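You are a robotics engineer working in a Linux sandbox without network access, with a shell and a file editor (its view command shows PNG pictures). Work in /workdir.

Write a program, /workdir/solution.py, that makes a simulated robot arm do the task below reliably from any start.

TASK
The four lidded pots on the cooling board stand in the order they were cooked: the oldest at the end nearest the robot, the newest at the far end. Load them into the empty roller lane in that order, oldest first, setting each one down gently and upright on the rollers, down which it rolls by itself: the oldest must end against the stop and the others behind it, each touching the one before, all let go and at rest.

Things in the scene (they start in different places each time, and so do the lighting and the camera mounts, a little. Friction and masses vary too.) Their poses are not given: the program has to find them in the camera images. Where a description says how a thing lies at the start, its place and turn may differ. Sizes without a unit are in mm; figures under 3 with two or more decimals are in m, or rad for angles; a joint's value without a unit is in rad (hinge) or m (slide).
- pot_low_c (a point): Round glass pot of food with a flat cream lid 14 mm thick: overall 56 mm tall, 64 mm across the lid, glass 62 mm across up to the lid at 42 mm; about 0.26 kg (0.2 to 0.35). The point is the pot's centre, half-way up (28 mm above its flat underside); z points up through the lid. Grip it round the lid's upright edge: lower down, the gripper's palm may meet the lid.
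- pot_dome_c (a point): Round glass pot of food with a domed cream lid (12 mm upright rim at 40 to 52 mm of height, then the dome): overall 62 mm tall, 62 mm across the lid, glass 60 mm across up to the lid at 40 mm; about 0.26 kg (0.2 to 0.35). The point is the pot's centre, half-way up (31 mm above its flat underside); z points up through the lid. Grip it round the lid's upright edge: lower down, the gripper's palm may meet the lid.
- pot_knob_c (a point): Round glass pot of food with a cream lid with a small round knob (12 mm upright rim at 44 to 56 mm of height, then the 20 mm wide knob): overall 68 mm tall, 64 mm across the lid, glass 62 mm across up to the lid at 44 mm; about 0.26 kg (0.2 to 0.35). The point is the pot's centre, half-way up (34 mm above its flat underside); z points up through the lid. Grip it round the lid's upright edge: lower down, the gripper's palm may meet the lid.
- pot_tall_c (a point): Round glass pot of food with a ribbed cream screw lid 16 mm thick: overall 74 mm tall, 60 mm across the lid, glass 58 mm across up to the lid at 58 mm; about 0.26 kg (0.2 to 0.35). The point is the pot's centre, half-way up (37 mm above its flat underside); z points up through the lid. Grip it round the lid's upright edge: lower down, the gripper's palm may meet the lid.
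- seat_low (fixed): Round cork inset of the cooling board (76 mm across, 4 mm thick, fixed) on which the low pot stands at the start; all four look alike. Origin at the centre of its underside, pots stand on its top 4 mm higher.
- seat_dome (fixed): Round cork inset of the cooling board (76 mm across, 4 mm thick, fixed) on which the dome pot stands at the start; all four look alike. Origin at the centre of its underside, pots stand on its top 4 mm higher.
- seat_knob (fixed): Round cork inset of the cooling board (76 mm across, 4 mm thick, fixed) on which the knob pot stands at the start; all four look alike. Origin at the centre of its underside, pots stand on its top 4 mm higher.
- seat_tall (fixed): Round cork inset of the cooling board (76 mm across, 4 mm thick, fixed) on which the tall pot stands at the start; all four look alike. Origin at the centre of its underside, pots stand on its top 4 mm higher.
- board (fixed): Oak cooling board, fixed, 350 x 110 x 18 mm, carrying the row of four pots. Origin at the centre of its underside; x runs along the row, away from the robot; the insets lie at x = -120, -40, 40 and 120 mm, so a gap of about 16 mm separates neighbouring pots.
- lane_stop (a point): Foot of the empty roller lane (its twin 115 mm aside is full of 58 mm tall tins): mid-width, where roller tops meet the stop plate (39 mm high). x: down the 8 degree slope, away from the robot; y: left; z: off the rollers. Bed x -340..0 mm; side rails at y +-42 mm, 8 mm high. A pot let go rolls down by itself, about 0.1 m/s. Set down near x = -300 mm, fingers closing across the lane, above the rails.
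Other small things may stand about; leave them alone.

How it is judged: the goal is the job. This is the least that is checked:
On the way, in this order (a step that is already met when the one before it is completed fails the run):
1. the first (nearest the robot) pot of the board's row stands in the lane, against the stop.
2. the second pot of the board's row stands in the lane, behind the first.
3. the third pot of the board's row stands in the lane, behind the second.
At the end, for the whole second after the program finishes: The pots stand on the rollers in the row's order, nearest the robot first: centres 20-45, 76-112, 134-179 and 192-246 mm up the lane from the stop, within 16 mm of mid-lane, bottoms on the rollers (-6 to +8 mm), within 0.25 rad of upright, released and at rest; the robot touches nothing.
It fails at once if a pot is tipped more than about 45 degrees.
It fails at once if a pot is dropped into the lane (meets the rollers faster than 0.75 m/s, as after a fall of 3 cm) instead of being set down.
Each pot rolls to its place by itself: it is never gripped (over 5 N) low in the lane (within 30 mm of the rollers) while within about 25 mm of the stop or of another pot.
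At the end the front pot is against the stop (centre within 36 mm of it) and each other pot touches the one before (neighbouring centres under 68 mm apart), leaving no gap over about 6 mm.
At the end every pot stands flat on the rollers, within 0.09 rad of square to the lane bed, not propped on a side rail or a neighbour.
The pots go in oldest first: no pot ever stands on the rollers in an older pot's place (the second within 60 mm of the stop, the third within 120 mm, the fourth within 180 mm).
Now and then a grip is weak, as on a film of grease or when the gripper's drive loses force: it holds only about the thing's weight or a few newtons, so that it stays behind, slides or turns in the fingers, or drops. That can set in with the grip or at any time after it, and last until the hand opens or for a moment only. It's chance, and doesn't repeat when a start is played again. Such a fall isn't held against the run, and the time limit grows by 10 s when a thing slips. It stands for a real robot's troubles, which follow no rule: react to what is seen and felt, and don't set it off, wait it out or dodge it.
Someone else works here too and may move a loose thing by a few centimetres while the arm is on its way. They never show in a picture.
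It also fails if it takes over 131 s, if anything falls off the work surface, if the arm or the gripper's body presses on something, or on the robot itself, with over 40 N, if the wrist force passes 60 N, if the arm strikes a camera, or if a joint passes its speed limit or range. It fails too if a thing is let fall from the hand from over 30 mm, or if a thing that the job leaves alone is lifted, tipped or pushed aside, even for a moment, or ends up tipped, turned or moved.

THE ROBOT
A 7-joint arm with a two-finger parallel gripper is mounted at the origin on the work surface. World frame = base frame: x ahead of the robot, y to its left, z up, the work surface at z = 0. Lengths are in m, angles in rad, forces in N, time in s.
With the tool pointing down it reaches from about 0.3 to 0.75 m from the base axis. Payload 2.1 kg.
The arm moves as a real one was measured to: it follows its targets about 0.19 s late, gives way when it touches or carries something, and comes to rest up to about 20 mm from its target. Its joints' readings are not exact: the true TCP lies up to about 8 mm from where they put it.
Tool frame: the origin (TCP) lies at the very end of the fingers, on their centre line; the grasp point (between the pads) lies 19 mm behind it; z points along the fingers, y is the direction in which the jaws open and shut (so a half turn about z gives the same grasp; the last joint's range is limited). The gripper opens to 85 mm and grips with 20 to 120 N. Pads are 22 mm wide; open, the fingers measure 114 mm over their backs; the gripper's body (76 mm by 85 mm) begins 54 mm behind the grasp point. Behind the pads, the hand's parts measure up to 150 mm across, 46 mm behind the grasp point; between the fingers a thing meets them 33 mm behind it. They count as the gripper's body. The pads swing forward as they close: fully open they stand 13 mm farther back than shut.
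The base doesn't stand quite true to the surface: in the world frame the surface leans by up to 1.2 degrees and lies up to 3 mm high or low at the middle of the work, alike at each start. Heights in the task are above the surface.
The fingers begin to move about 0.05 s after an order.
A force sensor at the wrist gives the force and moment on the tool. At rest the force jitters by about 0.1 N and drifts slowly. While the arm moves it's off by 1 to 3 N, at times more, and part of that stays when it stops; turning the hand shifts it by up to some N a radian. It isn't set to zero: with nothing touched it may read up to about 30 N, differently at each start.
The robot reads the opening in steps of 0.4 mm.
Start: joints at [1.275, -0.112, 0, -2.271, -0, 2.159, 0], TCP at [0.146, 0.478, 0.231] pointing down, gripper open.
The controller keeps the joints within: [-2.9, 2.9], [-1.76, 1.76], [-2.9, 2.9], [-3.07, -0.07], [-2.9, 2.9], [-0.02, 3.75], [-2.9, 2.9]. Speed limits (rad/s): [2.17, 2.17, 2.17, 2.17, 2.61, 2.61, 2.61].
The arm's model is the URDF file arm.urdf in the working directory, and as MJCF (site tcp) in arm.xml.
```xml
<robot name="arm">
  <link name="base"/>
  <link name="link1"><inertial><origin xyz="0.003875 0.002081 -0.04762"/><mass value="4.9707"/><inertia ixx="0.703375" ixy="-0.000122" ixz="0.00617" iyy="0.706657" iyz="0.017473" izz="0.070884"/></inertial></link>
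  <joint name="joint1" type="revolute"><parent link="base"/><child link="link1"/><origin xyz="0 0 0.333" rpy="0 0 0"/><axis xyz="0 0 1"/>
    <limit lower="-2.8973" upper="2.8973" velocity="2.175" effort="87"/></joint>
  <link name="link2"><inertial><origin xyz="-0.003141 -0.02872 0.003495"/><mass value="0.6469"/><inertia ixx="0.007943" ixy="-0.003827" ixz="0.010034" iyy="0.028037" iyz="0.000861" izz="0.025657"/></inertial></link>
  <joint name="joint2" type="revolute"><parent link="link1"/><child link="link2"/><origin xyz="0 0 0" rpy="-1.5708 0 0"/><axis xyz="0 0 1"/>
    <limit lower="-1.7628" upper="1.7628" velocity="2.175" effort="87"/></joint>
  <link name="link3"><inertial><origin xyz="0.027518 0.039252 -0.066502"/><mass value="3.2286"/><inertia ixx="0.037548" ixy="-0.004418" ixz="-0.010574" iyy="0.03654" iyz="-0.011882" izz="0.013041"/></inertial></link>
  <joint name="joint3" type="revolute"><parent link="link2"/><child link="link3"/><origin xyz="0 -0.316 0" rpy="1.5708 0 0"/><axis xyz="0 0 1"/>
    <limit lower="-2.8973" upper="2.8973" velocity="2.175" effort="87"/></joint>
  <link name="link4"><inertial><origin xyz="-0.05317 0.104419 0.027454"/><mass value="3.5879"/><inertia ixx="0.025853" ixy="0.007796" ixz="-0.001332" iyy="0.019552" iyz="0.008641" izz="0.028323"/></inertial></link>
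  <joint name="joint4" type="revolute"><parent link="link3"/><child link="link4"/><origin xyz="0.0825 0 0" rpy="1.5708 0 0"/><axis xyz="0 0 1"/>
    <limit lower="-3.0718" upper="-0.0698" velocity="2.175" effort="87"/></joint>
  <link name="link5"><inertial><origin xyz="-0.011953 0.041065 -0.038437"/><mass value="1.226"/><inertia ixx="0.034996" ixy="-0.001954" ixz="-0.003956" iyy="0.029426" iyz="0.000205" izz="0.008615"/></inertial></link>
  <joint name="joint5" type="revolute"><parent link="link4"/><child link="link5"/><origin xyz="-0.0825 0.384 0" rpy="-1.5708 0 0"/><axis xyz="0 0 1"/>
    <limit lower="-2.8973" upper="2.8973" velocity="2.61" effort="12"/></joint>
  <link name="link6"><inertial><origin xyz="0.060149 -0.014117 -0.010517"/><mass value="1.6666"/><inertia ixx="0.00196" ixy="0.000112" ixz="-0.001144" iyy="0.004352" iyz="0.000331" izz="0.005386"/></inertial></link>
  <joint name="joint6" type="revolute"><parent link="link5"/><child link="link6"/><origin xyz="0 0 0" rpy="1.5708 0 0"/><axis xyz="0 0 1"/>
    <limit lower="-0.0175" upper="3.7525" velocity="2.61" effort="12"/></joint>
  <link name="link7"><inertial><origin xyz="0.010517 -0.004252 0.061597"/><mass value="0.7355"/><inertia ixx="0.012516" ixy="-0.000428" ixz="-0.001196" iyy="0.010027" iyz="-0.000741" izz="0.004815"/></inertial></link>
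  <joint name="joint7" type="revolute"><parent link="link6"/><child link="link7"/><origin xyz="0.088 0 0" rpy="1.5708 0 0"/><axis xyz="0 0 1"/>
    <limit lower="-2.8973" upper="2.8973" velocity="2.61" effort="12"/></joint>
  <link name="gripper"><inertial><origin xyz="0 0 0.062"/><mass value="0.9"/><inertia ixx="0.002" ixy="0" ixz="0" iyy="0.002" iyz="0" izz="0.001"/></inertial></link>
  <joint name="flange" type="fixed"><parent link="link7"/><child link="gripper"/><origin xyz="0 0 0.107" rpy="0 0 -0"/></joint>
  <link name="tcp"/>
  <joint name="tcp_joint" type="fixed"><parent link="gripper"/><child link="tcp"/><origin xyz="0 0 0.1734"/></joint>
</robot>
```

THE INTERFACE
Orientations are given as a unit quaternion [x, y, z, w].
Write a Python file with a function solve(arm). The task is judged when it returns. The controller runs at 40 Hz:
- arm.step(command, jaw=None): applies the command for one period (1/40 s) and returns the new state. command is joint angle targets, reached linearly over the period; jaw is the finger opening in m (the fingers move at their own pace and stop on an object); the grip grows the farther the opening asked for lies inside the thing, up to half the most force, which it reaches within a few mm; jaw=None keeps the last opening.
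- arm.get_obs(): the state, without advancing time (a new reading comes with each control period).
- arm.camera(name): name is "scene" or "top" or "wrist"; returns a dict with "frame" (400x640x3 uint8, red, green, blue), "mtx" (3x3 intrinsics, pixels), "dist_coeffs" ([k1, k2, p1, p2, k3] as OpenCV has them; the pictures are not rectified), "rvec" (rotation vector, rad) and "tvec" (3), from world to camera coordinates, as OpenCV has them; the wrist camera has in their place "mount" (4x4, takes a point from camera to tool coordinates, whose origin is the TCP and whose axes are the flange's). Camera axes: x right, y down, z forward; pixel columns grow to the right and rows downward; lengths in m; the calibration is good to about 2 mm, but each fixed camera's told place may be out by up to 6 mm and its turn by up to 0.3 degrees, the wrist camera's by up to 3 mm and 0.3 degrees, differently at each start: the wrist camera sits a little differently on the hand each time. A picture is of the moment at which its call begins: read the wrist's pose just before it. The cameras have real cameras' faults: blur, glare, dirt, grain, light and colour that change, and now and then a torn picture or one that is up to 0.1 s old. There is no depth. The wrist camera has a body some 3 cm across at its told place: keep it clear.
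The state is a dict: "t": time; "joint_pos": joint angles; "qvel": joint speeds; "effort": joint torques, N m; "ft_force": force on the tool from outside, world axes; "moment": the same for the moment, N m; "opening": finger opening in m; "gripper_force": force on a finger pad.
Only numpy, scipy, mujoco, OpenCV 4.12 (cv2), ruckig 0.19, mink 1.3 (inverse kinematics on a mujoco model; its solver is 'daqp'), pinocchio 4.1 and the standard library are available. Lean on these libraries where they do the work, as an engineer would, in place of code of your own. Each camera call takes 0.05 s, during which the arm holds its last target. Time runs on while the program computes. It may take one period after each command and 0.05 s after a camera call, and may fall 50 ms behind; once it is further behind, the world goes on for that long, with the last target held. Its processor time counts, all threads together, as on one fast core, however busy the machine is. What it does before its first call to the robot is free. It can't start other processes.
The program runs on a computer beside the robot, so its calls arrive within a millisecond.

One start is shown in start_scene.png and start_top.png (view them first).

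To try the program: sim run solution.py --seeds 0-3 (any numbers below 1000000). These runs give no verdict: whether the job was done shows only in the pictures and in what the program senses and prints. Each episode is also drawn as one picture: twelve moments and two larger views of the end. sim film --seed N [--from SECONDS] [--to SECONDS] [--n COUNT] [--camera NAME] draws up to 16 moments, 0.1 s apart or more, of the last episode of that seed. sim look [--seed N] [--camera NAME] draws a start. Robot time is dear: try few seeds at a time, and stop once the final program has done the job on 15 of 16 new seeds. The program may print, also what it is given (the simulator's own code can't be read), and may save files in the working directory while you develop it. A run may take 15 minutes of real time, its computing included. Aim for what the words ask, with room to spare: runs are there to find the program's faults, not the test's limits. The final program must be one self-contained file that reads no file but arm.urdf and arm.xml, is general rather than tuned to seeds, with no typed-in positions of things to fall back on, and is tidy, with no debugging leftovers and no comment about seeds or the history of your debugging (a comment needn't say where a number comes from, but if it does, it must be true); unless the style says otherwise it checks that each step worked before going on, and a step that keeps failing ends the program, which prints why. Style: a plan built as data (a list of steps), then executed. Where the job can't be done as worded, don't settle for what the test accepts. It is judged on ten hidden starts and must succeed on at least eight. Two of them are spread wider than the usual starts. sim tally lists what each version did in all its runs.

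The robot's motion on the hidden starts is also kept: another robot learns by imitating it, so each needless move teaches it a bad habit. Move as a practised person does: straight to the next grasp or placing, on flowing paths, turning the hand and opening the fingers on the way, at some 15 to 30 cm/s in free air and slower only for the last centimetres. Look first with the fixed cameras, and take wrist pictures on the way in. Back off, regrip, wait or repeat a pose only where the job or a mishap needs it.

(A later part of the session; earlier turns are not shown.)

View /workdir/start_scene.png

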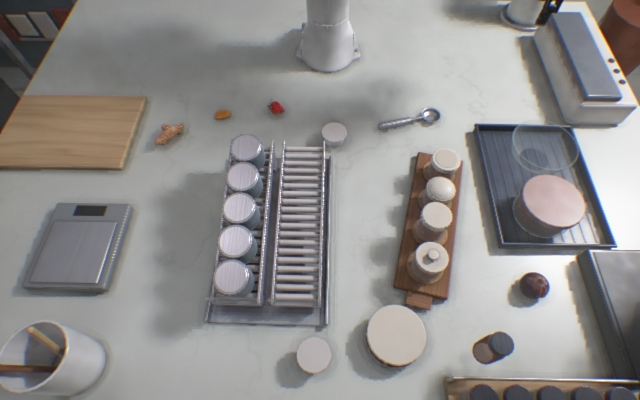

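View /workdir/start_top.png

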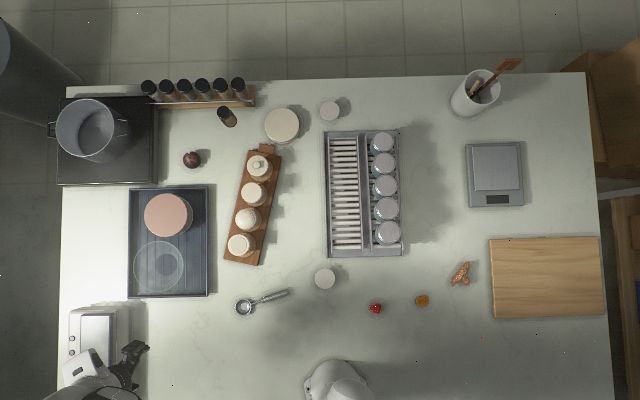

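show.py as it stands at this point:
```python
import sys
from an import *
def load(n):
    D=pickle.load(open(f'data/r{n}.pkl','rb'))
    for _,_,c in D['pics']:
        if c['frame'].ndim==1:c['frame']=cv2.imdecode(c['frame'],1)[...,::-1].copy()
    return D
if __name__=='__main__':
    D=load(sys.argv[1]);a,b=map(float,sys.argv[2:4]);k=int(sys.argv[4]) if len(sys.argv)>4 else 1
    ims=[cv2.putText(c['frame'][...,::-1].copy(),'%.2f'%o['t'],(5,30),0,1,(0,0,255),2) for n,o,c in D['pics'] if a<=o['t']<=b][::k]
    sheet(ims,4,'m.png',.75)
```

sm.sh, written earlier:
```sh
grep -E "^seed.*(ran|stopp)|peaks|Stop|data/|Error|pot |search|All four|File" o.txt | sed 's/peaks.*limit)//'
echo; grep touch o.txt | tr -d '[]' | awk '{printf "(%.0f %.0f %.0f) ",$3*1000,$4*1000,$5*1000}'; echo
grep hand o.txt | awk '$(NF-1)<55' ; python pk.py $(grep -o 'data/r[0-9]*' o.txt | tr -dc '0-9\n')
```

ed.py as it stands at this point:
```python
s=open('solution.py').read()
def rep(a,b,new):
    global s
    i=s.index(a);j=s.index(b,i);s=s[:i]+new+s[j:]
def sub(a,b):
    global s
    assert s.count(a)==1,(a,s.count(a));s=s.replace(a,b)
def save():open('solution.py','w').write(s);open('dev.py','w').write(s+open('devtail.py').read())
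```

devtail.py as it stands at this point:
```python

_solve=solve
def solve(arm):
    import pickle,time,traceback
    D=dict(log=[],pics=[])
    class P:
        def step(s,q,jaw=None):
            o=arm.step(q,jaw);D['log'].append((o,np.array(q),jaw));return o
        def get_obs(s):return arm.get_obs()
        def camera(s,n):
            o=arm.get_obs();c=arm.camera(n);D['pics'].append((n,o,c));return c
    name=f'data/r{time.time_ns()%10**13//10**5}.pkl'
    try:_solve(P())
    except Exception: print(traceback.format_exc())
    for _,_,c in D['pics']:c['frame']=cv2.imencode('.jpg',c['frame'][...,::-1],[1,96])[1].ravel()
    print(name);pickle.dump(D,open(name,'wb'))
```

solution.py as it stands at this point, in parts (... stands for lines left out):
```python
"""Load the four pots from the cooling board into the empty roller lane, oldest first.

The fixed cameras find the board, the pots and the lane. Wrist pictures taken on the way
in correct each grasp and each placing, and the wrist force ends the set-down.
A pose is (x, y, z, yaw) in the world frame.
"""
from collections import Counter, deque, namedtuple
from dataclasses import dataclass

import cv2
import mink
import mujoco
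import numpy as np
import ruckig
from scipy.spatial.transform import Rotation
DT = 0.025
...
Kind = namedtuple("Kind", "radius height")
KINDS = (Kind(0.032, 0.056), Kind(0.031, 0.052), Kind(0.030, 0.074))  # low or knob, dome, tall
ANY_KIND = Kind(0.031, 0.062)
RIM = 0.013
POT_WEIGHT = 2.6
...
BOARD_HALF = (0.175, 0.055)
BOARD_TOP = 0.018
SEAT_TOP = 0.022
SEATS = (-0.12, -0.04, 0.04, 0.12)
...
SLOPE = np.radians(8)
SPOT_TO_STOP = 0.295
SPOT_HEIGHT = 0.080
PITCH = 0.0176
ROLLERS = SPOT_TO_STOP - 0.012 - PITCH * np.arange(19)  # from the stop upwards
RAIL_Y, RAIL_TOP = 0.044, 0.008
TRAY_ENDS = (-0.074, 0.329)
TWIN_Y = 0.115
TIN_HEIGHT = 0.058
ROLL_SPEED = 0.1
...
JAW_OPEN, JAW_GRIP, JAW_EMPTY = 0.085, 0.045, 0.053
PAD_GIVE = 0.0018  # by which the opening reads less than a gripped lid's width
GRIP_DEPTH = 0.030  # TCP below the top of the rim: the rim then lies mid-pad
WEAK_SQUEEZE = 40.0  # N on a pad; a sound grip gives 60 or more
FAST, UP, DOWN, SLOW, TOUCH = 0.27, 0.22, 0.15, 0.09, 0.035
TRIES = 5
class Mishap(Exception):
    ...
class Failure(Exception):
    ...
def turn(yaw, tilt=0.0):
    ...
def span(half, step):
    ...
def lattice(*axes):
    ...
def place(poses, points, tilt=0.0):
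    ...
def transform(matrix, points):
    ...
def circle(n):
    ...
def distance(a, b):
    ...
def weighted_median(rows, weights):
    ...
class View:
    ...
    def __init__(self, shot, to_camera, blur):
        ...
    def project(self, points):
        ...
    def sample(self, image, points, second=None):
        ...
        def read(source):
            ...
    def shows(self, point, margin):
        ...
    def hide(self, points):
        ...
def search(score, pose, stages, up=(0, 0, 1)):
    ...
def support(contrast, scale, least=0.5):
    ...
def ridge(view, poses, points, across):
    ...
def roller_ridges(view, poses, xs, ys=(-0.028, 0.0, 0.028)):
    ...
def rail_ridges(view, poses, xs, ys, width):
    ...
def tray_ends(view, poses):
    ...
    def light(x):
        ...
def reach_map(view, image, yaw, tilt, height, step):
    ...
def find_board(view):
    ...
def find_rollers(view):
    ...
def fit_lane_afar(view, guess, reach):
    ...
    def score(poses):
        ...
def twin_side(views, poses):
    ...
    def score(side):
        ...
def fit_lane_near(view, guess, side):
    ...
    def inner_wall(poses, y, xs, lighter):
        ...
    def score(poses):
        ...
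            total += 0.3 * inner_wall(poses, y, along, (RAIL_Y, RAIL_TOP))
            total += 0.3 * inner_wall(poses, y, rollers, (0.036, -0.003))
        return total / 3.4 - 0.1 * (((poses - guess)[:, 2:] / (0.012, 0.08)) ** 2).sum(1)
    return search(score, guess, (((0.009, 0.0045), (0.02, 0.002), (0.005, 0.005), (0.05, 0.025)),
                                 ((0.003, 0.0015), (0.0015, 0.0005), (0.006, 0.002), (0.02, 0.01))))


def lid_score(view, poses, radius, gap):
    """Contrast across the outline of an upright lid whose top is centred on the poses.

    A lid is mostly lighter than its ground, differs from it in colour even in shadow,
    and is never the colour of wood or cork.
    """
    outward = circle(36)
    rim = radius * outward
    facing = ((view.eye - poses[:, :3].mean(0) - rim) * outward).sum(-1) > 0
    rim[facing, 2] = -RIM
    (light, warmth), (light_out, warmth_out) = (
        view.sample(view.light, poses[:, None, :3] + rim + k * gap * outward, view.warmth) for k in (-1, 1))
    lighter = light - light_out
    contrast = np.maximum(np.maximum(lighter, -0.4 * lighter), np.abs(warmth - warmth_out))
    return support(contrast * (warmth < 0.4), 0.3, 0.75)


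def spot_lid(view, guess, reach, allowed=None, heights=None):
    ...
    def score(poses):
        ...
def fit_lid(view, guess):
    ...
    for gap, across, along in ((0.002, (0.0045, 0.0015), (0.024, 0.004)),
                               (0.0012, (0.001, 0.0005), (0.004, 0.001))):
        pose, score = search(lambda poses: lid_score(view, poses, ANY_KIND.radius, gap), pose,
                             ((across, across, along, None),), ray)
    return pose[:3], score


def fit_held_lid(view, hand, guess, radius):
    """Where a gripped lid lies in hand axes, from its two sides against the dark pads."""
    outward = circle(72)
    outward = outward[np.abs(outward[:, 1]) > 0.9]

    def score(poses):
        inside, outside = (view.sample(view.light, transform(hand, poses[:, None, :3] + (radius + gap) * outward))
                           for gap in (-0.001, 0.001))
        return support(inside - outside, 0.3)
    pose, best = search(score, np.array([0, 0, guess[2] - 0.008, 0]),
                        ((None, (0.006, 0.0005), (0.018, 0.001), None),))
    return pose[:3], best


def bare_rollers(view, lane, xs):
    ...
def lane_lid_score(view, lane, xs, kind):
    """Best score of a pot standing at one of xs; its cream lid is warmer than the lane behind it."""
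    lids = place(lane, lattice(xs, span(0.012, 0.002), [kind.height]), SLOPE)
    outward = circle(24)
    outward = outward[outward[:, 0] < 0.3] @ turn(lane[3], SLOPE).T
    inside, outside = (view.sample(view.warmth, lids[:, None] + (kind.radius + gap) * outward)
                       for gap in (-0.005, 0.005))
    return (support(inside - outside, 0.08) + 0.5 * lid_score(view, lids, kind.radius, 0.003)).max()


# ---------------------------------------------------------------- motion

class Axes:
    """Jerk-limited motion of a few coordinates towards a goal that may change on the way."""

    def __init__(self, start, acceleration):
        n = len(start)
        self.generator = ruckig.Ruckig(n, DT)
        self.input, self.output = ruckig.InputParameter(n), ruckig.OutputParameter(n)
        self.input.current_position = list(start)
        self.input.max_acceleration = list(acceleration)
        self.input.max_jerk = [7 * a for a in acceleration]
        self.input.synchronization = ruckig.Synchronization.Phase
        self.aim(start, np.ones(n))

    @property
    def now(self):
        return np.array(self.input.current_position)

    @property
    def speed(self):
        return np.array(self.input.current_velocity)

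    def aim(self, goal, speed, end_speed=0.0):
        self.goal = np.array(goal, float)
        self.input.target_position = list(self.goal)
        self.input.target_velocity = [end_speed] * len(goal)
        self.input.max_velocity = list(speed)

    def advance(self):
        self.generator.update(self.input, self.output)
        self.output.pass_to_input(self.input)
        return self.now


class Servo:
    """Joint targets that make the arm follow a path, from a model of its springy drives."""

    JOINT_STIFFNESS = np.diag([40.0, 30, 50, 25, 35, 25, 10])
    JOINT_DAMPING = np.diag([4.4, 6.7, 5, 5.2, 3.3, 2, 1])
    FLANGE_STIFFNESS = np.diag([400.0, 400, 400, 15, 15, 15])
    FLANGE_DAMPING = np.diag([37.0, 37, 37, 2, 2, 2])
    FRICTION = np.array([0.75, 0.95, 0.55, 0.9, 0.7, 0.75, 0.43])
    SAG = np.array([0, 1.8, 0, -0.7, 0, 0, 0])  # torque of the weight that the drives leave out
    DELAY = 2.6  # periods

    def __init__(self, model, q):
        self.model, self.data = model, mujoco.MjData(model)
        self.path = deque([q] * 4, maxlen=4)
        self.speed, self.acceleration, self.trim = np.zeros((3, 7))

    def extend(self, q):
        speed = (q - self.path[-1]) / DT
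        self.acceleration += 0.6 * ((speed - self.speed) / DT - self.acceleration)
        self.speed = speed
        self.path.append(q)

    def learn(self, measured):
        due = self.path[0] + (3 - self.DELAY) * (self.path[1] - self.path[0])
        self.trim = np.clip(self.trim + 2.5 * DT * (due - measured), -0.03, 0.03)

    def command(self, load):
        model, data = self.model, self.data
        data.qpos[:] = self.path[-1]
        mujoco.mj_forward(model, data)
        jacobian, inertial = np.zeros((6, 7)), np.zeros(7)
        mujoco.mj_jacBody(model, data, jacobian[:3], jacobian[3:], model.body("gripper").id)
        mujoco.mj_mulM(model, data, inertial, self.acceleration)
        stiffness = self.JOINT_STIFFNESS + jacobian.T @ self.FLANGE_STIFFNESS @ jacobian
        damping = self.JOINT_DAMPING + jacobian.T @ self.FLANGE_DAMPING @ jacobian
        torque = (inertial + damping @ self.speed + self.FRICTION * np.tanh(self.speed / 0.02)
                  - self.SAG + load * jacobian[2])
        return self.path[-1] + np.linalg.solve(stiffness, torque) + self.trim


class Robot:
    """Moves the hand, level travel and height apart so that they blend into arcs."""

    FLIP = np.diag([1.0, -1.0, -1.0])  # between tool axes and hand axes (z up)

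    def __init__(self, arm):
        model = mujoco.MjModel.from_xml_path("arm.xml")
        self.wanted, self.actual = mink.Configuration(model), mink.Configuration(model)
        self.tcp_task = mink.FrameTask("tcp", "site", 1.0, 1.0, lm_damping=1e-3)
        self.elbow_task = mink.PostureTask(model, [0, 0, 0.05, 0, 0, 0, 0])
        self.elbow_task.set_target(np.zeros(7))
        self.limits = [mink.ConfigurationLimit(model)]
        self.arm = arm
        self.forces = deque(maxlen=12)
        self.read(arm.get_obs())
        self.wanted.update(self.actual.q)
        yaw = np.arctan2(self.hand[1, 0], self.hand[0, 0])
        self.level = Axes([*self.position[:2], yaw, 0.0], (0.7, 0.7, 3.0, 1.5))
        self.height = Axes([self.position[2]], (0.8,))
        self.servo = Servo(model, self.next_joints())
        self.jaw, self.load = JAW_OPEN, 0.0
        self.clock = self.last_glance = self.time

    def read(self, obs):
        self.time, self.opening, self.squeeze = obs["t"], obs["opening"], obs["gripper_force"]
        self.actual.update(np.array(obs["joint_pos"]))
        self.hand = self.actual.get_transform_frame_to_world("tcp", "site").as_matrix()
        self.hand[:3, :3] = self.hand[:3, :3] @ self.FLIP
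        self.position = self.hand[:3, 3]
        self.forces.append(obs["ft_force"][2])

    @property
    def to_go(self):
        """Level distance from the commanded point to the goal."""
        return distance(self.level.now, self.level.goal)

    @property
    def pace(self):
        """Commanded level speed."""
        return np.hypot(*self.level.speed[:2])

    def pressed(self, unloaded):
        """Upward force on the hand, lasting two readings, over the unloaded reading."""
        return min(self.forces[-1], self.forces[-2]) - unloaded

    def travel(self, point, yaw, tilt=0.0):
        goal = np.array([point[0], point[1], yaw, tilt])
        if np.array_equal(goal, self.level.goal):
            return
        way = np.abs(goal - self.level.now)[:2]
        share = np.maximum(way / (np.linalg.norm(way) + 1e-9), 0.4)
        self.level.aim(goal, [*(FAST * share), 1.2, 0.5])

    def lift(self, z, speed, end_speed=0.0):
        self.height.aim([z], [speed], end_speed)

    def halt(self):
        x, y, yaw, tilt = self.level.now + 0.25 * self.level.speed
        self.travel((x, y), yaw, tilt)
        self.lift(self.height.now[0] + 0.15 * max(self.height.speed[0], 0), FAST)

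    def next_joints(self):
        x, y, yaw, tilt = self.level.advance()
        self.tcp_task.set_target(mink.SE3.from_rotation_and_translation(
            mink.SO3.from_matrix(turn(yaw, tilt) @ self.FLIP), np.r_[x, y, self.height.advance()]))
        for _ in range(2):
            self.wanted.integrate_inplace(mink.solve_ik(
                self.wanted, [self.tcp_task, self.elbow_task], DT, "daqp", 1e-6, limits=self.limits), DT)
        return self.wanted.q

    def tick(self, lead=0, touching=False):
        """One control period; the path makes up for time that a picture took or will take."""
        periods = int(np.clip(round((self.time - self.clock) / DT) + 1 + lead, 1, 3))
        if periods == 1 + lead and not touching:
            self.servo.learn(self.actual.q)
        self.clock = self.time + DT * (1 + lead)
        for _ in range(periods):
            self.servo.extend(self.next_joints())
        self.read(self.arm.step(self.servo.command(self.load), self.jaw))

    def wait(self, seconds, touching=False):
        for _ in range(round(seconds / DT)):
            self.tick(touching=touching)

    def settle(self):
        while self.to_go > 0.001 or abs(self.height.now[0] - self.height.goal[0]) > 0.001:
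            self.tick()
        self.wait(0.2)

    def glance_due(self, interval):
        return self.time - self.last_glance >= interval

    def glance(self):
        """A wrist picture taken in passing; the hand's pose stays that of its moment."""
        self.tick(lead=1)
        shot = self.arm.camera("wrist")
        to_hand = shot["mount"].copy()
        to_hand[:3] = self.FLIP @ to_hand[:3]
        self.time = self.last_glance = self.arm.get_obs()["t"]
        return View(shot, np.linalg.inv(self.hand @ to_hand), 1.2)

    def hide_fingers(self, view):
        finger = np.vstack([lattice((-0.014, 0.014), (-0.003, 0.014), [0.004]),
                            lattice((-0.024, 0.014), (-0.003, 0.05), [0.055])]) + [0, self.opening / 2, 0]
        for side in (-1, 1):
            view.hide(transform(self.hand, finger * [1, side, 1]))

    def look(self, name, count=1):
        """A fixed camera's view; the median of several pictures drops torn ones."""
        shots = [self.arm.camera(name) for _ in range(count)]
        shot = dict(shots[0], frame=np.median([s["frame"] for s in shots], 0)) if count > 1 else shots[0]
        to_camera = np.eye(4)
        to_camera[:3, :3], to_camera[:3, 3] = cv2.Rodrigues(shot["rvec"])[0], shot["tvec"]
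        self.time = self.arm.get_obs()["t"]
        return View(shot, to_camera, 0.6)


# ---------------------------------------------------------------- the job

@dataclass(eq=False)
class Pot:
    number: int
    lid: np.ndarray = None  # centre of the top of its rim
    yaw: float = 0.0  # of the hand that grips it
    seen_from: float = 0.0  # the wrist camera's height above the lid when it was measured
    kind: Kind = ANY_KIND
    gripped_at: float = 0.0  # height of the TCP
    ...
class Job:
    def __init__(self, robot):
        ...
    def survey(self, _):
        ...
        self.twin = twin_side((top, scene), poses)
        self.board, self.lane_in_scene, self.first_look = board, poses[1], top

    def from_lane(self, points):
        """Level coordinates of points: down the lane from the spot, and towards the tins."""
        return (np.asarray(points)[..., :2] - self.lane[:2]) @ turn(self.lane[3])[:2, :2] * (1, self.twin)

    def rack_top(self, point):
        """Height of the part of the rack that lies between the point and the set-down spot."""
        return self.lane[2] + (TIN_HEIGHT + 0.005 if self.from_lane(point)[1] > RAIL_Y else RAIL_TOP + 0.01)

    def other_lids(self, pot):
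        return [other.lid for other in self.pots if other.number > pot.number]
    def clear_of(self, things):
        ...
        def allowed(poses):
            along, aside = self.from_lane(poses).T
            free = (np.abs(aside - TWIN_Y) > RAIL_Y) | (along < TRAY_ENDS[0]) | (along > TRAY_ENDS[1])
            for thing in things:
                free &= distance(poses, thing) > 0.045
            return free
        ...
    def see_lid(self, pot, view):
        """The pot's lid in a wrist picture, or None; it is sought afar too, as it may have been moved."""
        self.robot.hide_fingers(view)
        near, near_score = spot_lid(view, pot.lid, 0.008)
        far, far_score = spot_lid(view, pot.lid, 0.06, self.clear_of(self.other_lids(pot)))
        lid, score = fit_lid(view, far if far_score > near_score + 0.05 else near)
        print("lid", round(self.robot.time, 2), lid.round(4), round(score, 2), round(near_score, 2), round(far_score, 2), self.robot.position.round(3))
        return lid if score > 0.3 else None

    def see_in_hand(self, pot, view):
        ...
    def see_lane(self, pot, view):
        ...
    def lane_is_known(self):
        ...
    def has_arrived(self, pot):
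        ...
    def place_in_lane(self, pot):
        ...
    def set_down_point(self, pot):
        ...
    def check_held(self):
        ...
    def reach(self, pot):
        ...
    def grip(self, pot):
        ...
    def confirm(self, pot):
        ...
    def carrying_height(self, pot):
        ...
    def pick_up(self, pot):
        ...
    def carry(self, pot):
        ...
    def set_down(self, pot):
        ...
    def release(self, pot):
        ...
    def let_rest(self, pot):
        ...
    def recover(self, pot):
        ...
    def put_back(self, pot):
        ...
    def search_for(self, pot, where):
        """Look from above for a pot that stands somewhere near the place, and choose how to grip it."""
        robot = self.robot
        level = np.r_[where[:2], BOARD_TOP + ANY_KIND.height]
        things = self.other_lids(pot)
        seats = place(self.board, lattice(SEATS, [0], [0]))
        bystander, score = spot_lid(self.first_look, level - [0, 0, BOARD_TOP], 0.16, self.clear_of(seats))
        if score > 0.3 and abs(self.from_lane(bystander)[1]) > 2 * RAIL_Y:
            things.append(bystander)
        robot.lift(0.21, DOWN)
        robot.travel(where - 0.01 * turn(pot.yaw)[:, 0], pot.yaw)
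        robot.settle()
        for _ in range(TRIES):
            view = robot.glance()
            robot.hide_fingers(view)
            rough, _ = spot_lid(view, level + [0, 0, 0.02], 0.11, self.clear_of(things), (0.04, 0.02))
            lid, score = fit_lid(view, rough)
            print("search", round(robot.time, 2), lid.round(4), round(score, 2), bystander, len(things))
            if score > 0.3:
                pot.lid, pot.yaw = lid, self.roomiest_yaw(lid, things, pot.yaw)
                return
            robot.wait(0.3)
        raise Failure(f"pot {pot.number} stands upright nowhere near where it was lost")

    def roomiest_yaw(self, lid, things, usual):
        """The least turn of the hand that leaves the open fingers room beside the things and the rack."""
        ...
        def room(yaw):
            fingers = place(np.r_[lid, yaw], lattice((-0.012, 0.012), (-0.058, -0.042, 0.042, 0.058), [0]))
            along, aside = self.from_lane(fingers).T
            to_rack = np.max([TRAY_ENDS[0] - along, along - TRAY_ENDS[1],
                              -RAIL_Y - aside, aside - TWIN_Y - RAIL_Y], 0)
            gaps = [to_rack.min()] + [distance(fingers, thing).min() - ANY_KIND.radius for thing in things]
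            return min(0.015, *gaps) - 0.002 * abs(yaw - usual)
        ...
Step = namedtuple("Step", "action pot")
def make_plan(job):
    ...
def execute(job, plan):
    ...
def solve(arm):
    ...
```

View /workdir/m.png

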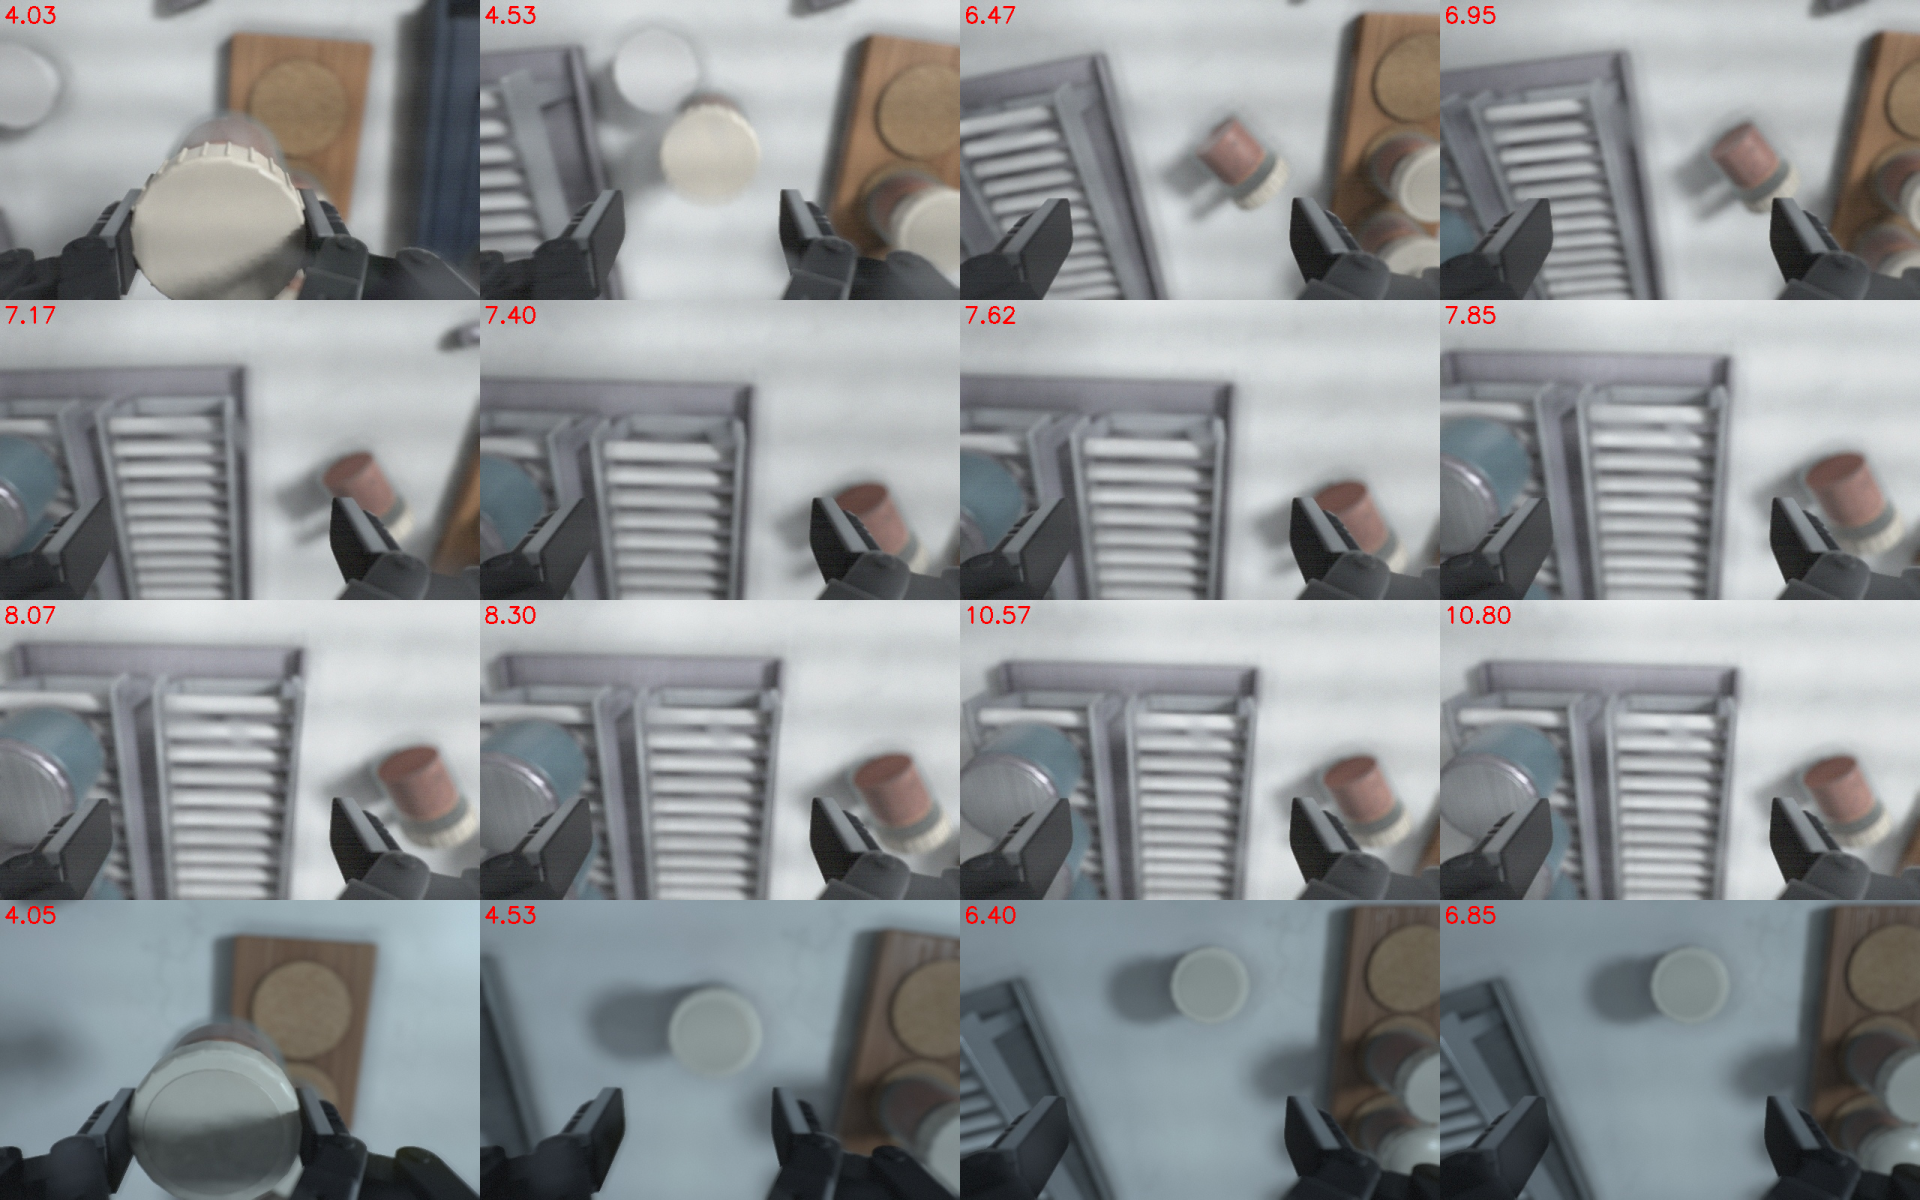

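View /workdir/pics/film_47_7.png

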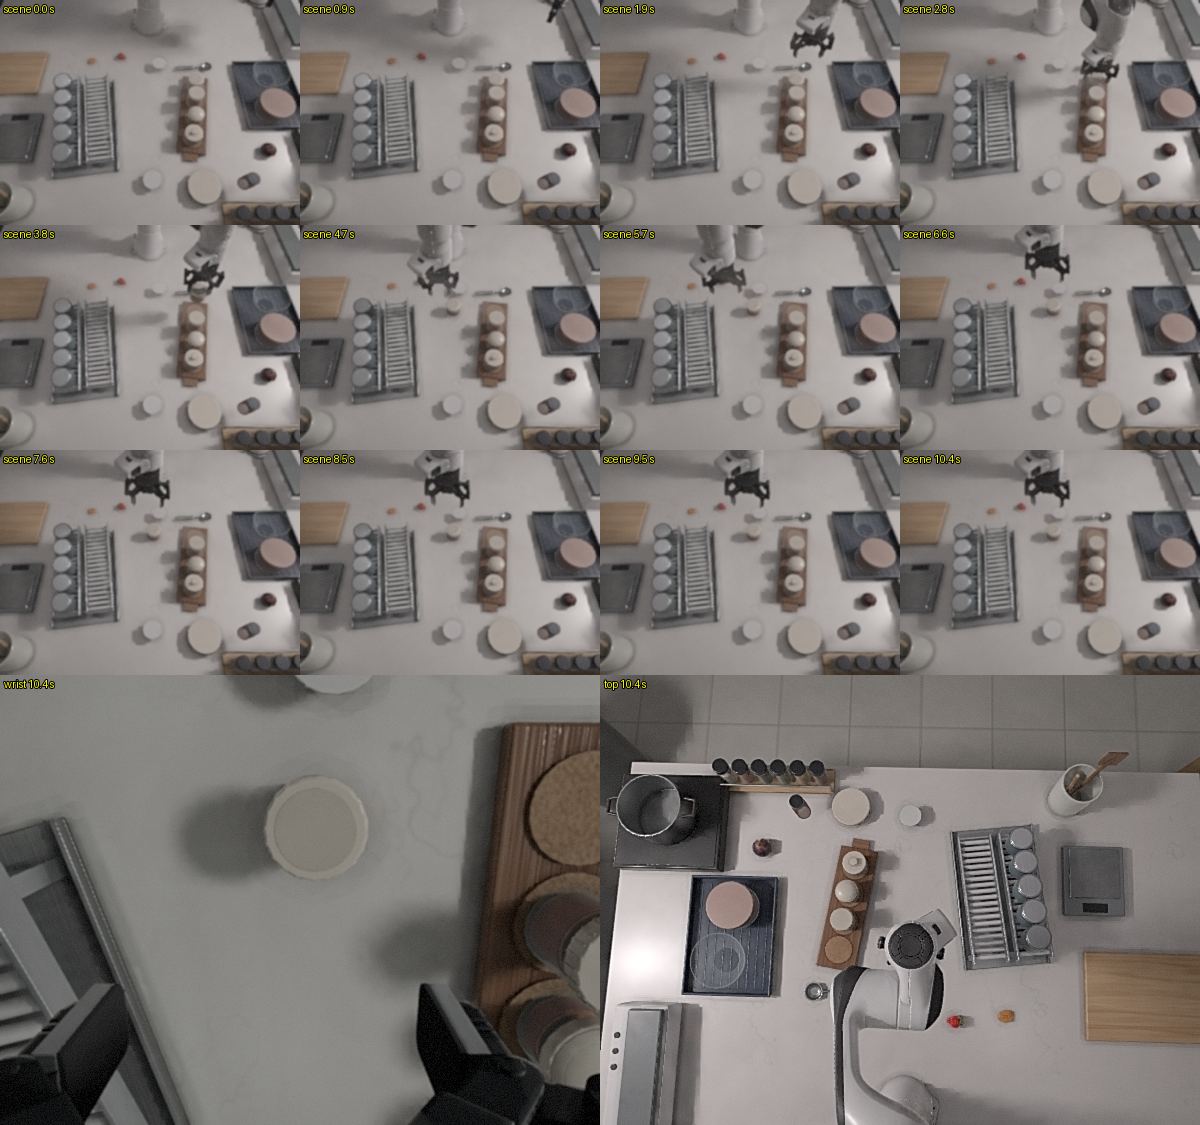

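```bash
cd /workdir; python - <<'E'
from ed import *
rep("def lid_score","def fit_held_lid",'''def against_board(light, warmth, light_out, warmth_out):
    """A lid is mostly lighter than the board, and differs from it in colour even in shadow."""
    lighter = light - light_out
    return np.maximum(np.maximum(lighter, -0.4 * lighter), np.abs(warmth - warmth_out))


def against_anything(light, warmth, light_out, warmth_out):
    """A cream lid is warmer than the table, the rack and white things, and cooler than wood."""
    return np.where(warmth_out > WOOD, warmth_out - warmth, 5 * (warmth - warmth_out))


def lid_score(view, poses, radius, gap, contrast=against_board):
    """Contrast across the outline of an upright lid whose top is centred on the poses."""
    outward = circle(36)
    rim = radius * outward
    facing = ((view.eye - poses[:, :3].mean(0) - rim) * outward).sum(-1) > 0
    rim[facing, 2] = -RIM
    inside, outside = (view.sample(view.light, poses[:, None, :3] + rim + k * gap * outward, view.warmth)
                       for k in (-1, 1))
    return support(contrast(*inside, *outside) * (inside[1] < WOOD), 0.3, 0.75)


def spot_lid(view, guess, reach, allowed=None, heights=None, contrast=against_board):
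    """Rough centre of the top of the clearest lid within reach of the guess."""
    def score(poses):
        scores = lid_score(view, poses, ANY_KIND.radius, 0.004, contrast)
        return scores if allowed is None else scores * allowed(poses)
    pose, best = search(score, np.r_[guess[:3], 0], (((reach, 0.004), (reach, 0.004), heights, None),))
    return pose[:3], best


def fit_lid(view, guess, contrast):
    """Exact centre of the top of a lid; its size in the picture gives its height."""
    pose, ray = np.r_[guess, 0], (view.eye - guess) / (view.eye - guess)[2]
    for gap, across, along in ((0.002, (0.0045, 0.0015), (0.024, 0.004)),
                               (0.0012, (0.001, 0.0005), (0.004, 0.001))):
        pose, score = search(lambda poses: lid_score(view, poses, ANY_KIND.radius, gap, contrast), pose,
                             ((across, across, along, None),), ray)
    return pose[:3], score


''')
sub("SEATS = (","WOOD = 0.4  # warmth (log of red over blue, less the picture's median) that wood and cork exceed\nSEATS = (")
sub("    kind: Kind = ANY_KIND\n","    contrast: Callable = against_board  # how its lid stands out where it is\n    kind: Kind = ANY_KIND\n")
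sub("from dataclasses","from collections.abc import Callable\nfrom dataclasses")
sub("spot_lid(view, pot.lid, 0.008)","spot_lid(view, pot.lid, 0.008, contrast=pot.contrast)")
sub("self.clear_of(self.other_lids(pot)))","self.clear_of(self.other_lids(pot)), contrast=pot.contrast)")
sub("+ 0.05 else near)","+ 0.05 else near, pot.contrast)")
rep("        level = np.r_[where","        raise Failure(f\"pot {pot.number} stands",'''        things = self.other_lids(pot)
        off_board = self.clear_of(place(self.board, lattice(span(BOARD_HALF[0], 0.02), (-0.03, 0.03), [0])))
        bystander, score = spot_lid(self.first_look, np.r_[where[:2], ANY_KIND.height], 0.16,
                                    lambda poses: off_board(poses) & (self.rack_gap(poses) > 0.03))
        if score > 0.3:
            things.append(bystander)
        robot.lift(0.21, DOWN)
        robot.travel(where, pot.yaw)
        robot.settle()
        for _ in range(TRIES):
            view = robot.glance()
            robot.hide_fingers(view)
            rough, score = spot_lid(view, np.r_[where[:2], 0.095], 0.11, self.clear_of(things),
                                    (0.04, 0.02), against_anything)
            print("search", round(robot.time, 2), rough.round(4), round(score, 2), things[-1:], len(things))
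            if score > 0.5:
                pot.contrast = against_anything
                pot.lid, _ = fit_lid(view, rough, pot.contrast)
                pot.yaw = self.roomiest_yaw(pot.lid, things, pot.yaw)
                return
            robot.wait(0.3)
''')
rep("            along, aside = self.from_lane(fingers).T","            return min(0.015",'''            gaps = [self.rack_gap(fingers).min()]
            gaps += [distance(fingers, thing).min() - ANY_KIND.radius for thing in things]
''')
sub("    def rack_top(",'''    def rack_gap(self, points):
        """Level gap between the points and the rack; negative over it."""
        along, aside = self.from_lane(points).T
        return np.max([TRAY_ENDS[0] - along, along - TRAY_ENDS[1], -RAIL_Y - aside, aside - TWIN_Y - RAIL_Y], 0)

    def rack_top(''')
rep("            along, aside = self.from_lane(poses).T\n            free","            for thing in things","            free = (self.rack_gap(poses) > 0) | (self.from_lane(poses)[:, 1] < TWIN_Y - RAIL_Y)\n")
save()
E
cat > t6.py <<'E'
from show import *
import solution as S
for n,a,b in((55680278,4.4,11),(55680241,4.4,7.5),(51604866,8,13),(53734682,8,10),(51603184,8,10),(53715578,8,11)):
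    for k,o,c in load(n)['pics']:
        if k=='wrist' and a<o['t']<b and o['opening']>.055:
            T=fk(o['joint_pos']);v=S.View(c,np.linalg.inv(T@c['mount']),1.2)
            r,s=S.spot_lid(v,np.r_[T[:2,3],.095],.11,None,(.04,.02),S.against_anything);l,q=S.fit_lid(v,r,S.against_anything)
            print(n,'%.2f'%o['t'],T[:3,3].round(3),r.round(3),'%.2f'%s,l.round(4),'%.2f'%q)
E
python t6.py
```

```text
55680278 4.53 [0.385 0.089 0.171] [0.381 0.093 0.115] 0.79 [0.3837 0.0919 0.097 ] 0.48
55680278 6.47 [0.373 0.07  0.21 ] [0.413 0.11  0.095] 0.60 [0.4133 0.1124 0.091 ] 0.40
55680278 6.95 [0.369 0.033 0.217] [0.413 0.101 0.055] 0.68 [0.4258 0.1043 0.027 ] 0.65
55680278 7.17 [ 0.356 -0.02   0.2  ] [0.408 0.088 0.075] 0.62 [0.4136 0.0894 0.068 ] 0.52
55680278 7.40 [ 0.349 -0.041  0.167] [0.393 0.055 0.115] 0.51 [0.389  0.0535 0.121 ] 0.41
55680278 7.62 [ 0.351 -0.041  0.168] [0.387 0.055 0.135] 0.48 [0.3754 0.0391 0.16  ] 0.32
55680278 7.85 [ 0.373 -0.053  0.177] [0.389 0.059 0.135] 0.48 [0.389  0.0622 0.132 ] 0.39
55680278 8.07 [ 0.38  -0.062  0.177] [ 0.416 -0.174  0.135] 0.55 [ 0.4121 -0.1733  0.146 ] 0.44
55680278 8.30 [ 0.37  -0.063  0.182] [ 0.414 -0.175  0.135] 0.44 [ 0.4153 -0.18    0.134 ] 0.48
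55680278 10.57 [ 0.36  -0.066  0.209] [ 0.46  -0.166  0.135] 0.35 [ 0.474  -0.1796  0.111 ] 0.22
55680278 10.80 [ 0.36  -0.066  0.209] [ 0.452 -0.098  0.135] 0.36 [ 0.4599 -0.0998  0.127 ] 0.26
55680241 4.53 [0.427 0.006 0.157] [0.423 0.01  0.055] 0.77 [0.4206 0.0116 0.068 ] 0.47
55680241 6.40 [ 0.415 -0.012  0.209] [0.395 0.008 0.055] 0.78 [0.3938 0.0087 0.064 ] 0.49
55680241 6.85 [ 0.415 -0.012  0.209] [0.395 0.008 0.055] 0.77 [0.3942 0.0085 0.065 ] 0.47
55680241 7.28 [ 0.418 -0.012  0.21 ] [0.394 0.008 0.055] 0.77 [0.3942 0.0084 0.064 ] 0.48
51604866 9.14 [0.508 0.112 0.166] [0.6   0.14  0.095] 0.54 [0.6204 0.1423 0.075 ] 0.42
51604866 9.39 [0.512 0.177 0.159] [0.456 0.225 0.115] 0.52 [0.4588 0.228  0.095 ] 0.44
51604866 9.64 [0.515 0.207 0.119] [0.579 0.187 0.095] 0.49 [0.5827 0.1894 0.093 ] 0.32
51604866 11.12 [0.516 0.203 0.105] [0.548 0.195 0.115] 0.53 [0.5397 0.2023 0.125 ] 0.36
51604866 11.59 [0.513 0.159 0.2  ] [0.553 0.223 0.055] 0.45 [0.5593 0.2252 0.035 ] 0.29
51604866 12.07 [0.503 0.028 0.198] [0.527 0.12  0.135] 0.44 [0.5319 0.1265 0.119 ] 0.22
51604866 12.54 [ 0.495 -0.097  0.202] [ 0.503 -0.097  0.135] 0.42 [ 0.506  -0.0952  0.125 ] 0.30
53734682 8.88 [0.519 0.074 0.167] [0.443 0.118 0.135] 0.67 [0.4424 0.1155 0.143 ] 0.56
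53734682 9.11 [0.529 0.129 0.155] [0.461 0.145 0.135] 0.60 [0.4577 0.1399 0.147 ] 0.49
53734682 9.33 [0.532 0.15  0.118] [0.472 0.15  0.135] 0.59 [0.4732 0.1496 0.131 ] 0.48
51603184 8.23 [0.427 0.183 0.159] [0.531 0.247 0.055] 0.73 [0.5318 0.2468 0.056 ] 0.54
51603184 8.48 [0.436 0.249 0.152] [0.48  0.317 0.115] 0.52 [0.478  0.3106 0.125 ] 0.34
51603184 8.73 [0.444 0.278 0.117] [0.52  0.218 0.075] 0.55 [0.5024 0.2299 0.096 ] 0.41
51603184 8.98 [0.452 0.269 0.112] [0.46  0.273 0.135] 0.50 [0.4672 0.2736 0.129 ] 0.31
51603184 9.23 [0.456 0.268 0.095] [0.508 0.224 0.075] 0.51 [0.5135 0.2206 0.065 ] 0.44
53715578 9.39 [0.491 0.158 0.167] [0.427 0.194 0.135] 0.69 [0.4287 0.1963 0.153 ] 0.61
53715578 9.62 [0.494 0.214 0.151] [0.434 0.218 0.135] 0.61 [0.4321 0.2219 0.144 ] 0.50
53715578 9.84 [0.495 0.233 0.115] [0.431 0.233 0.135] 0.60 [0.4321 0.2308 0.128 ] 0.51
```

```bash
cd /workdir; python - <<'E'
from ed import *
sub("    return np.where(warmth_out > WOOD, warmth_out - warmth, 5 * (warmth - warmth_out))","    return np.where(warmth_out > WOOD, warmth_out - warmth, 5 * (warmth - warmth_out)) * (warmth < 0.25)")
rep("        off_board = self.clear_of","        raise Failure(f\"pot {pot.number} stands",'''        bystander, score = spot_lid(self.first_look, np.r_[where[:2], ANY_KIND.height], 0.16,
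                                    lambda poses: np.minimum(self.board_gap(poses), self.rack_gap(poses)) > 0.03)
        if score > 0.3:
            things.append(bystander)
        free = self.clear_of(things)
        grounds = ((against_board, lambda poses: free(poses) & (self.board_gap(poses) < 0), 0.02),
                   (against_anything, lambda poses: free(poses) & (self.board_gap(poses) > -0.02), 0.04))
        robot.lift(0.21, DOWN)
        robot.travel(where, pot.yaw)
        robot.settle()
        for _ in range(TRIES):
            view = robot.glance()
            robot.hide_fingers(view)
            for contrast, allowed, spread in grounds:
                guess = np.r_[where[:2], ANY_KIND.height + spread - 0.004]
                rough, score = spot_lid(view, guess, 0.11, allowed, (spread, 0.02), contrast)
                print("search", round(robot.time, 2), contrast.__name__, rough.round(4), round(score, 2), things[-1:], len(things))
                if score > 0.62:
                    pot.lid, pot.contrast = fit_lid(view, rough, contrast)[0], contrast
                    pot.yaw = self.roomiest_yaw(pot.lid, things, pot.yaw)
                    return
            robot.wait(0.3)
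''')
sub("    def rack_gap(",'''    def board_gap(self, points):
        """Level gap between the points and the board; negative over it."""
        local = (points[:, :2] - self.board[:2]) @ turn(self.board[3])[:2, :2]
        return (np.abs(local) - BOARD_HALF).max(1)

    def rack_gap(''')
save()
E
cat > mkinj.py <<'E'
import sys
t=open('devtail.py').read().replace("            o=arm.step(q,jaw);","""            if jaw<.05 and s.j>=.05:s.n+=1;s.t0=arm.get_obs()['t']
            s.j=jaw
            if jaw<.05 and s.n in DROP and 0<arm.get_obs()['t']-s.t0-DROP[s.n]<.12:jaw=.07
            o=arm.step(q,jaw);""").replace("    class P:\n","    class P:\n        n=0;j=1\n")
open('inj.py','w').write(open('solution.py').read()+"\nDROP="+sys.argv[1]+"\n"+t)
E
python t6.py | head -15; python mkinj.py '{1:1.25,3:0.8,5:1.3,7:2.1}';  sim run inj.py --seeds 7-8 > o.txt; bash sm.sh; grep -E "arr|grip " o.txt; tail -3 o.txt
```

```text
55680278 4.53 [0.385 0.089 0.171] [0.381 0.093 0.115] 0.79 [0.3837 0.0919 0.097 ] 0.48
55680278 6.47 [0.373 0.07  0.21 ] [0.409 0.11  0.095] 0.54 [0.4146 0.1121 0.089 ] 0.40
55680278 6.95 [0.369 0.033 0.217] [0.413 0.101 0.055] 0.65 [0.4254 0.1056 0.028 ] 0.62
55680278 7.17 [ 0.356 -0.02   0.2  ] [0.408 0.088 0.075] 0.42 [0.4127 0.0882 0.071 ] 0.46
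55680278 7.40 [ 0.349 -0.041  0.167] [0.381 0.055 0.115] 0.34 [0.3967 0.066  0.091 ] 0.35
55680278 7.62 [ 0.351 -0.041  0.168] [0.395 0.071 0.095] 0.32 [0.4015 0.0793 0.083 ] 0.39
55680278 7.85 [ 0.373 -0.053  0.177] [0.477 0.039 0.075] 0.38 [0.475  0.0403 0.078 ] 0.26
55680278 8.07 [ 0.38  -0.062  0.177] [ 0.416 -0.174  0.135] 0.55 [ 0.4121 -0.1733  0.146 ] 0.44
55680278 8.30 [ 0.37  -0.063  0.182] [ 0.414 -0.175  0.135] 0.44 [ 0.4153 -0.18    0.134 ] 0.48
55680278 10.57 [ 0.36  -0.066  0.209] [ 0.46  -0.166  0.135] 0.35 [ 0.474  -0.1796  0.111 ] 0.22
55680278 10.80 [ 0.36  -0.066  0.209] [ 0.452 -0.098  0.135] 0.36 [ 0.4599 -0.0998  0.127 ] 0.26
55680241 4.53 [0.427 0.006 0.157] [0.423 0.01  0.055] 0.77 [0.4206 0.0116 0.068 ] 0.47
55680241 6.40 [ 0.415 -0.012  0.209] [0.395 0.008 0.055] 0.78 [0.3938 0.0087 0.064 ] 0.49
55680241 6.85 [ 0.415 -0.012  0.209] [0.395 0.008 0.055] 0.77 [0.3942 0.0085 0.065 ] 0.47
55680241 7.28 [ 0.418 -0.012  0.21 ] [0.394 0.008 0.055] 0.77 [0.3942 0.0084 0.064 ] 0.48
seed 7: ran (33.07 s, 0.3 s of it while the program computed)
  : {'wrist_N': 6.35, 'joint_speed': 0.46}
    4.6 s, pot 1: it slipped from the fingers
    search 6.45 against_board [ 0.3171 -0.1256  0.058 ] 0.0 [array([0.28508501, 0.03838546, 0.062     ])] 4
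    search 6.45 against_anything [0.3931 0.0104 0.058 ] 0.74 [array([0.28508501, 0.03838546, 0.062     ])] 4
    15.8 s, pot 2: it slipped from the fingers
    search 17.32 against_board [0.4825 0.1644 0.078 ] 0.72 [array([0.46652888, 0.09238006, 0.062     ])] 3
    19.4 s, pot 2: the fingers closed to 48 mm
    search 21.57 against_board [0.4832 0.1702 0.078 ] 0.72 [array([0.46719376, 0.09017201, 0.062     ])] 3
    23.4 s, pot 2: the fingers closed to 48 mm
    search 25.5 against_board [0.483 0.171 0.078] 0.72 [array([0.46704622, 0.09099961, 0.062     ])] 3
    27.3 s, pot 2: the fingers closed to 48 mm
    search 29.38 against_board [0.4833 0.1707 0.078 ] 0.72 [array([0.46726581, 0.09068071, 0.062     ])] 3
    31.2 s, pot 2: the fingers closed to 48 mm
    Stopped: pot 2 went wrong 5 times: the fingers closed to 48 mm
    data/r56683627.pkl
seed 8: ran (22.47 s, 0.69 s of it while the program computed)
  : {'wrist_N': 5.55, 'joint_speed': 0.38}
    4.9 s, pot 1: it slipped from the fingers
    search 6.71 against_board [ 0.3306 -0.088   0.058 ] 0.0 [array([0.33462444, 0.00396125, 0.062     ])] 4
    search 6.71 against_anything [0.3866 0.016  0.058 ] 0.66 [array([0.33462444, 0.00396125, 0.062     ])] 4
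    16.6 s, pot 2: it slipped from the fingers
    search 18.4 against_board [0.4989 0.2208 0.058 ] 0.6 [array([0.33892341, 0.00475355, 0.062     ])] 3
    search 18.4 against_anything [0.5429 0.1968 0.058 ] 0.29 [array([0.33892341, 0.00475355, 0.062     ])] 3
    search 18.86 against_board [0.4989 0.2208 0.058 ] 0.6 [array([0.33892341, 0.00475355, 0.062     ])] 3
    search 18.86 against_anything [0.5429 0.1968 0.058 ] 0.29 [array([0.33892341, 0.00475355, 0.062     ])] 3
    search 19.32 against_board [0.4989 0.2208 0.058 ] 0.61 [array([0.33892341, 0.00475355, 0.062     ])] 3
    search 19.32 against_anything [0.5429 0.1968 0.058 ] 0.28 [array([0.33892341, 0.00475355, 0.062     ])] 3
    search 19.78 against_board [0.4989 0.2208 0.058 ] 0.6 [array([0.33892341, 0.00475355, 0.062     ])] 3
    search 19.78 against_anything [0.5429 0.1968 0.058 ] 0.28 [array([0.33892341, 0.00475355, 0.062     ])] 3
    search 20.24 against_board [0.4989 0.2208 0.058 ] 0.6 [array([0.33892341, 0.00475355, 0.062     ])] 3
    search 20.24 against_anything [0.5429 0.1968 0.058 ] 0.28 [array([0.33892341, 0.00475355, 0.062     ])] 3
    Stopped: pot 2 stands upright nowhere near where it was lost
    data/r56683571.pkl

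(2 2 2) (1 0 -2) 
    hand 4.58 [ 0.     -0.001   0.0054] 0.62 0.0234 0 0.0606
    hand 15.68 [0.     0.0005 0.0319] 0.65 0.0359 0 0.0675
    hand 4.83 [ 0.     -0.001   0.0085] 0.68 0.0315 0 0.0606
    hand 16.5 [0.     0.     0.0307] 0.65 0.0367 0 0.0675
56683627 [(2.92, 8, 63), (8.15, 10, 63), (10.88, 8, 62)]
56683571 []
    grip 3.12 0.062 [0.4139 0.1866 0.0835] [ 0.      0.0013 -0.0299] 0.021 moved 14
    search 6.45 against_board [ 0.3171 -0.1256  0.058 ] 0.0 [array([0.28508501, 0.03838546, 0.062     ])] 4
    search 6.45 against_anything [0.3931 0.0104 0.058 ] 0.74 [array([0.28508501, 0.03838546, 0.062     ])] 4
    grip 8.35 0.062 [0.3925 0.01   0.06  ] [ 0.0013 -0.0012 -0.0292] -0.0025 moved 184
    grip 14.72 0.0587 [0.4964 0.1723 0.092 ] [ 0.0006 -0.0005 -0.0304] 0.0236 moved 17
    arr 3.65 0 1.09 0.65
    search 17.32 against_board [0.4825 0.1644 0.078 ] 0.72 [array([0.46652888, 0.09238006, 0.062     ])] 3
    search 21.57 against_board [0.4832 0.1702 0.078 ] 0.72 [array([0.46719376, 0.09017201, 0.062     ])] 3
    search 25.5 against_board [0.483 0.171 0.078] 0.72 [array([0.46704622, 0.09099961, 0.062     ])] 3
    search 29.38 against_board [0.4833 0.1707 0.078 ] 0.72 [array([0.46726581, 0.09068071, 0.062     ])] 3
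    grip 3.38 0.0602 [0.4227 0.2233 0.0767] [-0.0008  0.0008 -0.0315] 0.0247 moved 8
    search 6.71 against_board [ 0.3306 -0.088   0.058 ] 0.0 [array([0.33462444, 0.00396125, 0.062     ])] 4
    search 6.71 against_anything [0.3866 0.016  0.058 ] 0.66 [array([0.33462444, 0.00396125, 0.062     ])] 4
    grip 8.68 0.0602 [0.3871 0.0178 0.049 ] [ 0.0009 -0.0007 -0.0294] -0.003 moved 206
    grip 15.55 0.0584 [0.5038 0.2268 0.093 ] [ 0.0002  0.0002 -0.0303] 0.0254 moved 9
    arr 3.9 0 1.08 0.62
    search 18.4 against_board [0.4989 0.2208 0.058 ] 0.6 [array([0.33892341, 0.00475355, 0.062     ])] 3
    search 18.4 against_anything [0.5429 0.1968 0.058 ] 0.29 [array([0.33892341, 0.00475355, 0.062     ])] 3
    search 18.86 against_board [0.4989 0.2208 0.058 ] 0.6 [array([0.33892341, 0.00475355, 0.062     ])] 3
    search 18.86 against_anything [0.5429 0.1968 0.058 ] 0.29 [array([0.33892341, 0.00475355, 0.062     ])] 3
    search 19.32 against_board [0.4989 0.2208 0.058 ] 0.61 [array([0.33892341, 0.00475355, 0.062     ])] 3
    search 19.32 against_anything [0.5429 0.1968 0.058 ] 0.28 [array([0.33892341, 0.00475355, 0.062     ])] 3
    search 19.78 against_board [0.4989 0.2208 0.058 ] 0.6 [array([0.33892341, 0.00475355, 0.062     ])] 3
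    search 19.78 against_anything [0.5429 0.1968 0.058 ] 0.28 [array([0.33892341, 0.00475355, 0.062     ])] 3
    search 20.24 against_board [0.4989 0.2208 0.058 ] 0.6 [array([0.33892341, 0.00475355, 0.062     ])] 3
    search 20.24 against_anything [0.5429 0.1968 0.058 ] 0.28 [array([0.33892341, 0.00475355, 0.062     ])] 3
seed 7 drawn, picture: /workdir/pics/film_49_7.png
seed 8 drawn, picture: /workdir/pics/film_49_8.png
2 run
```

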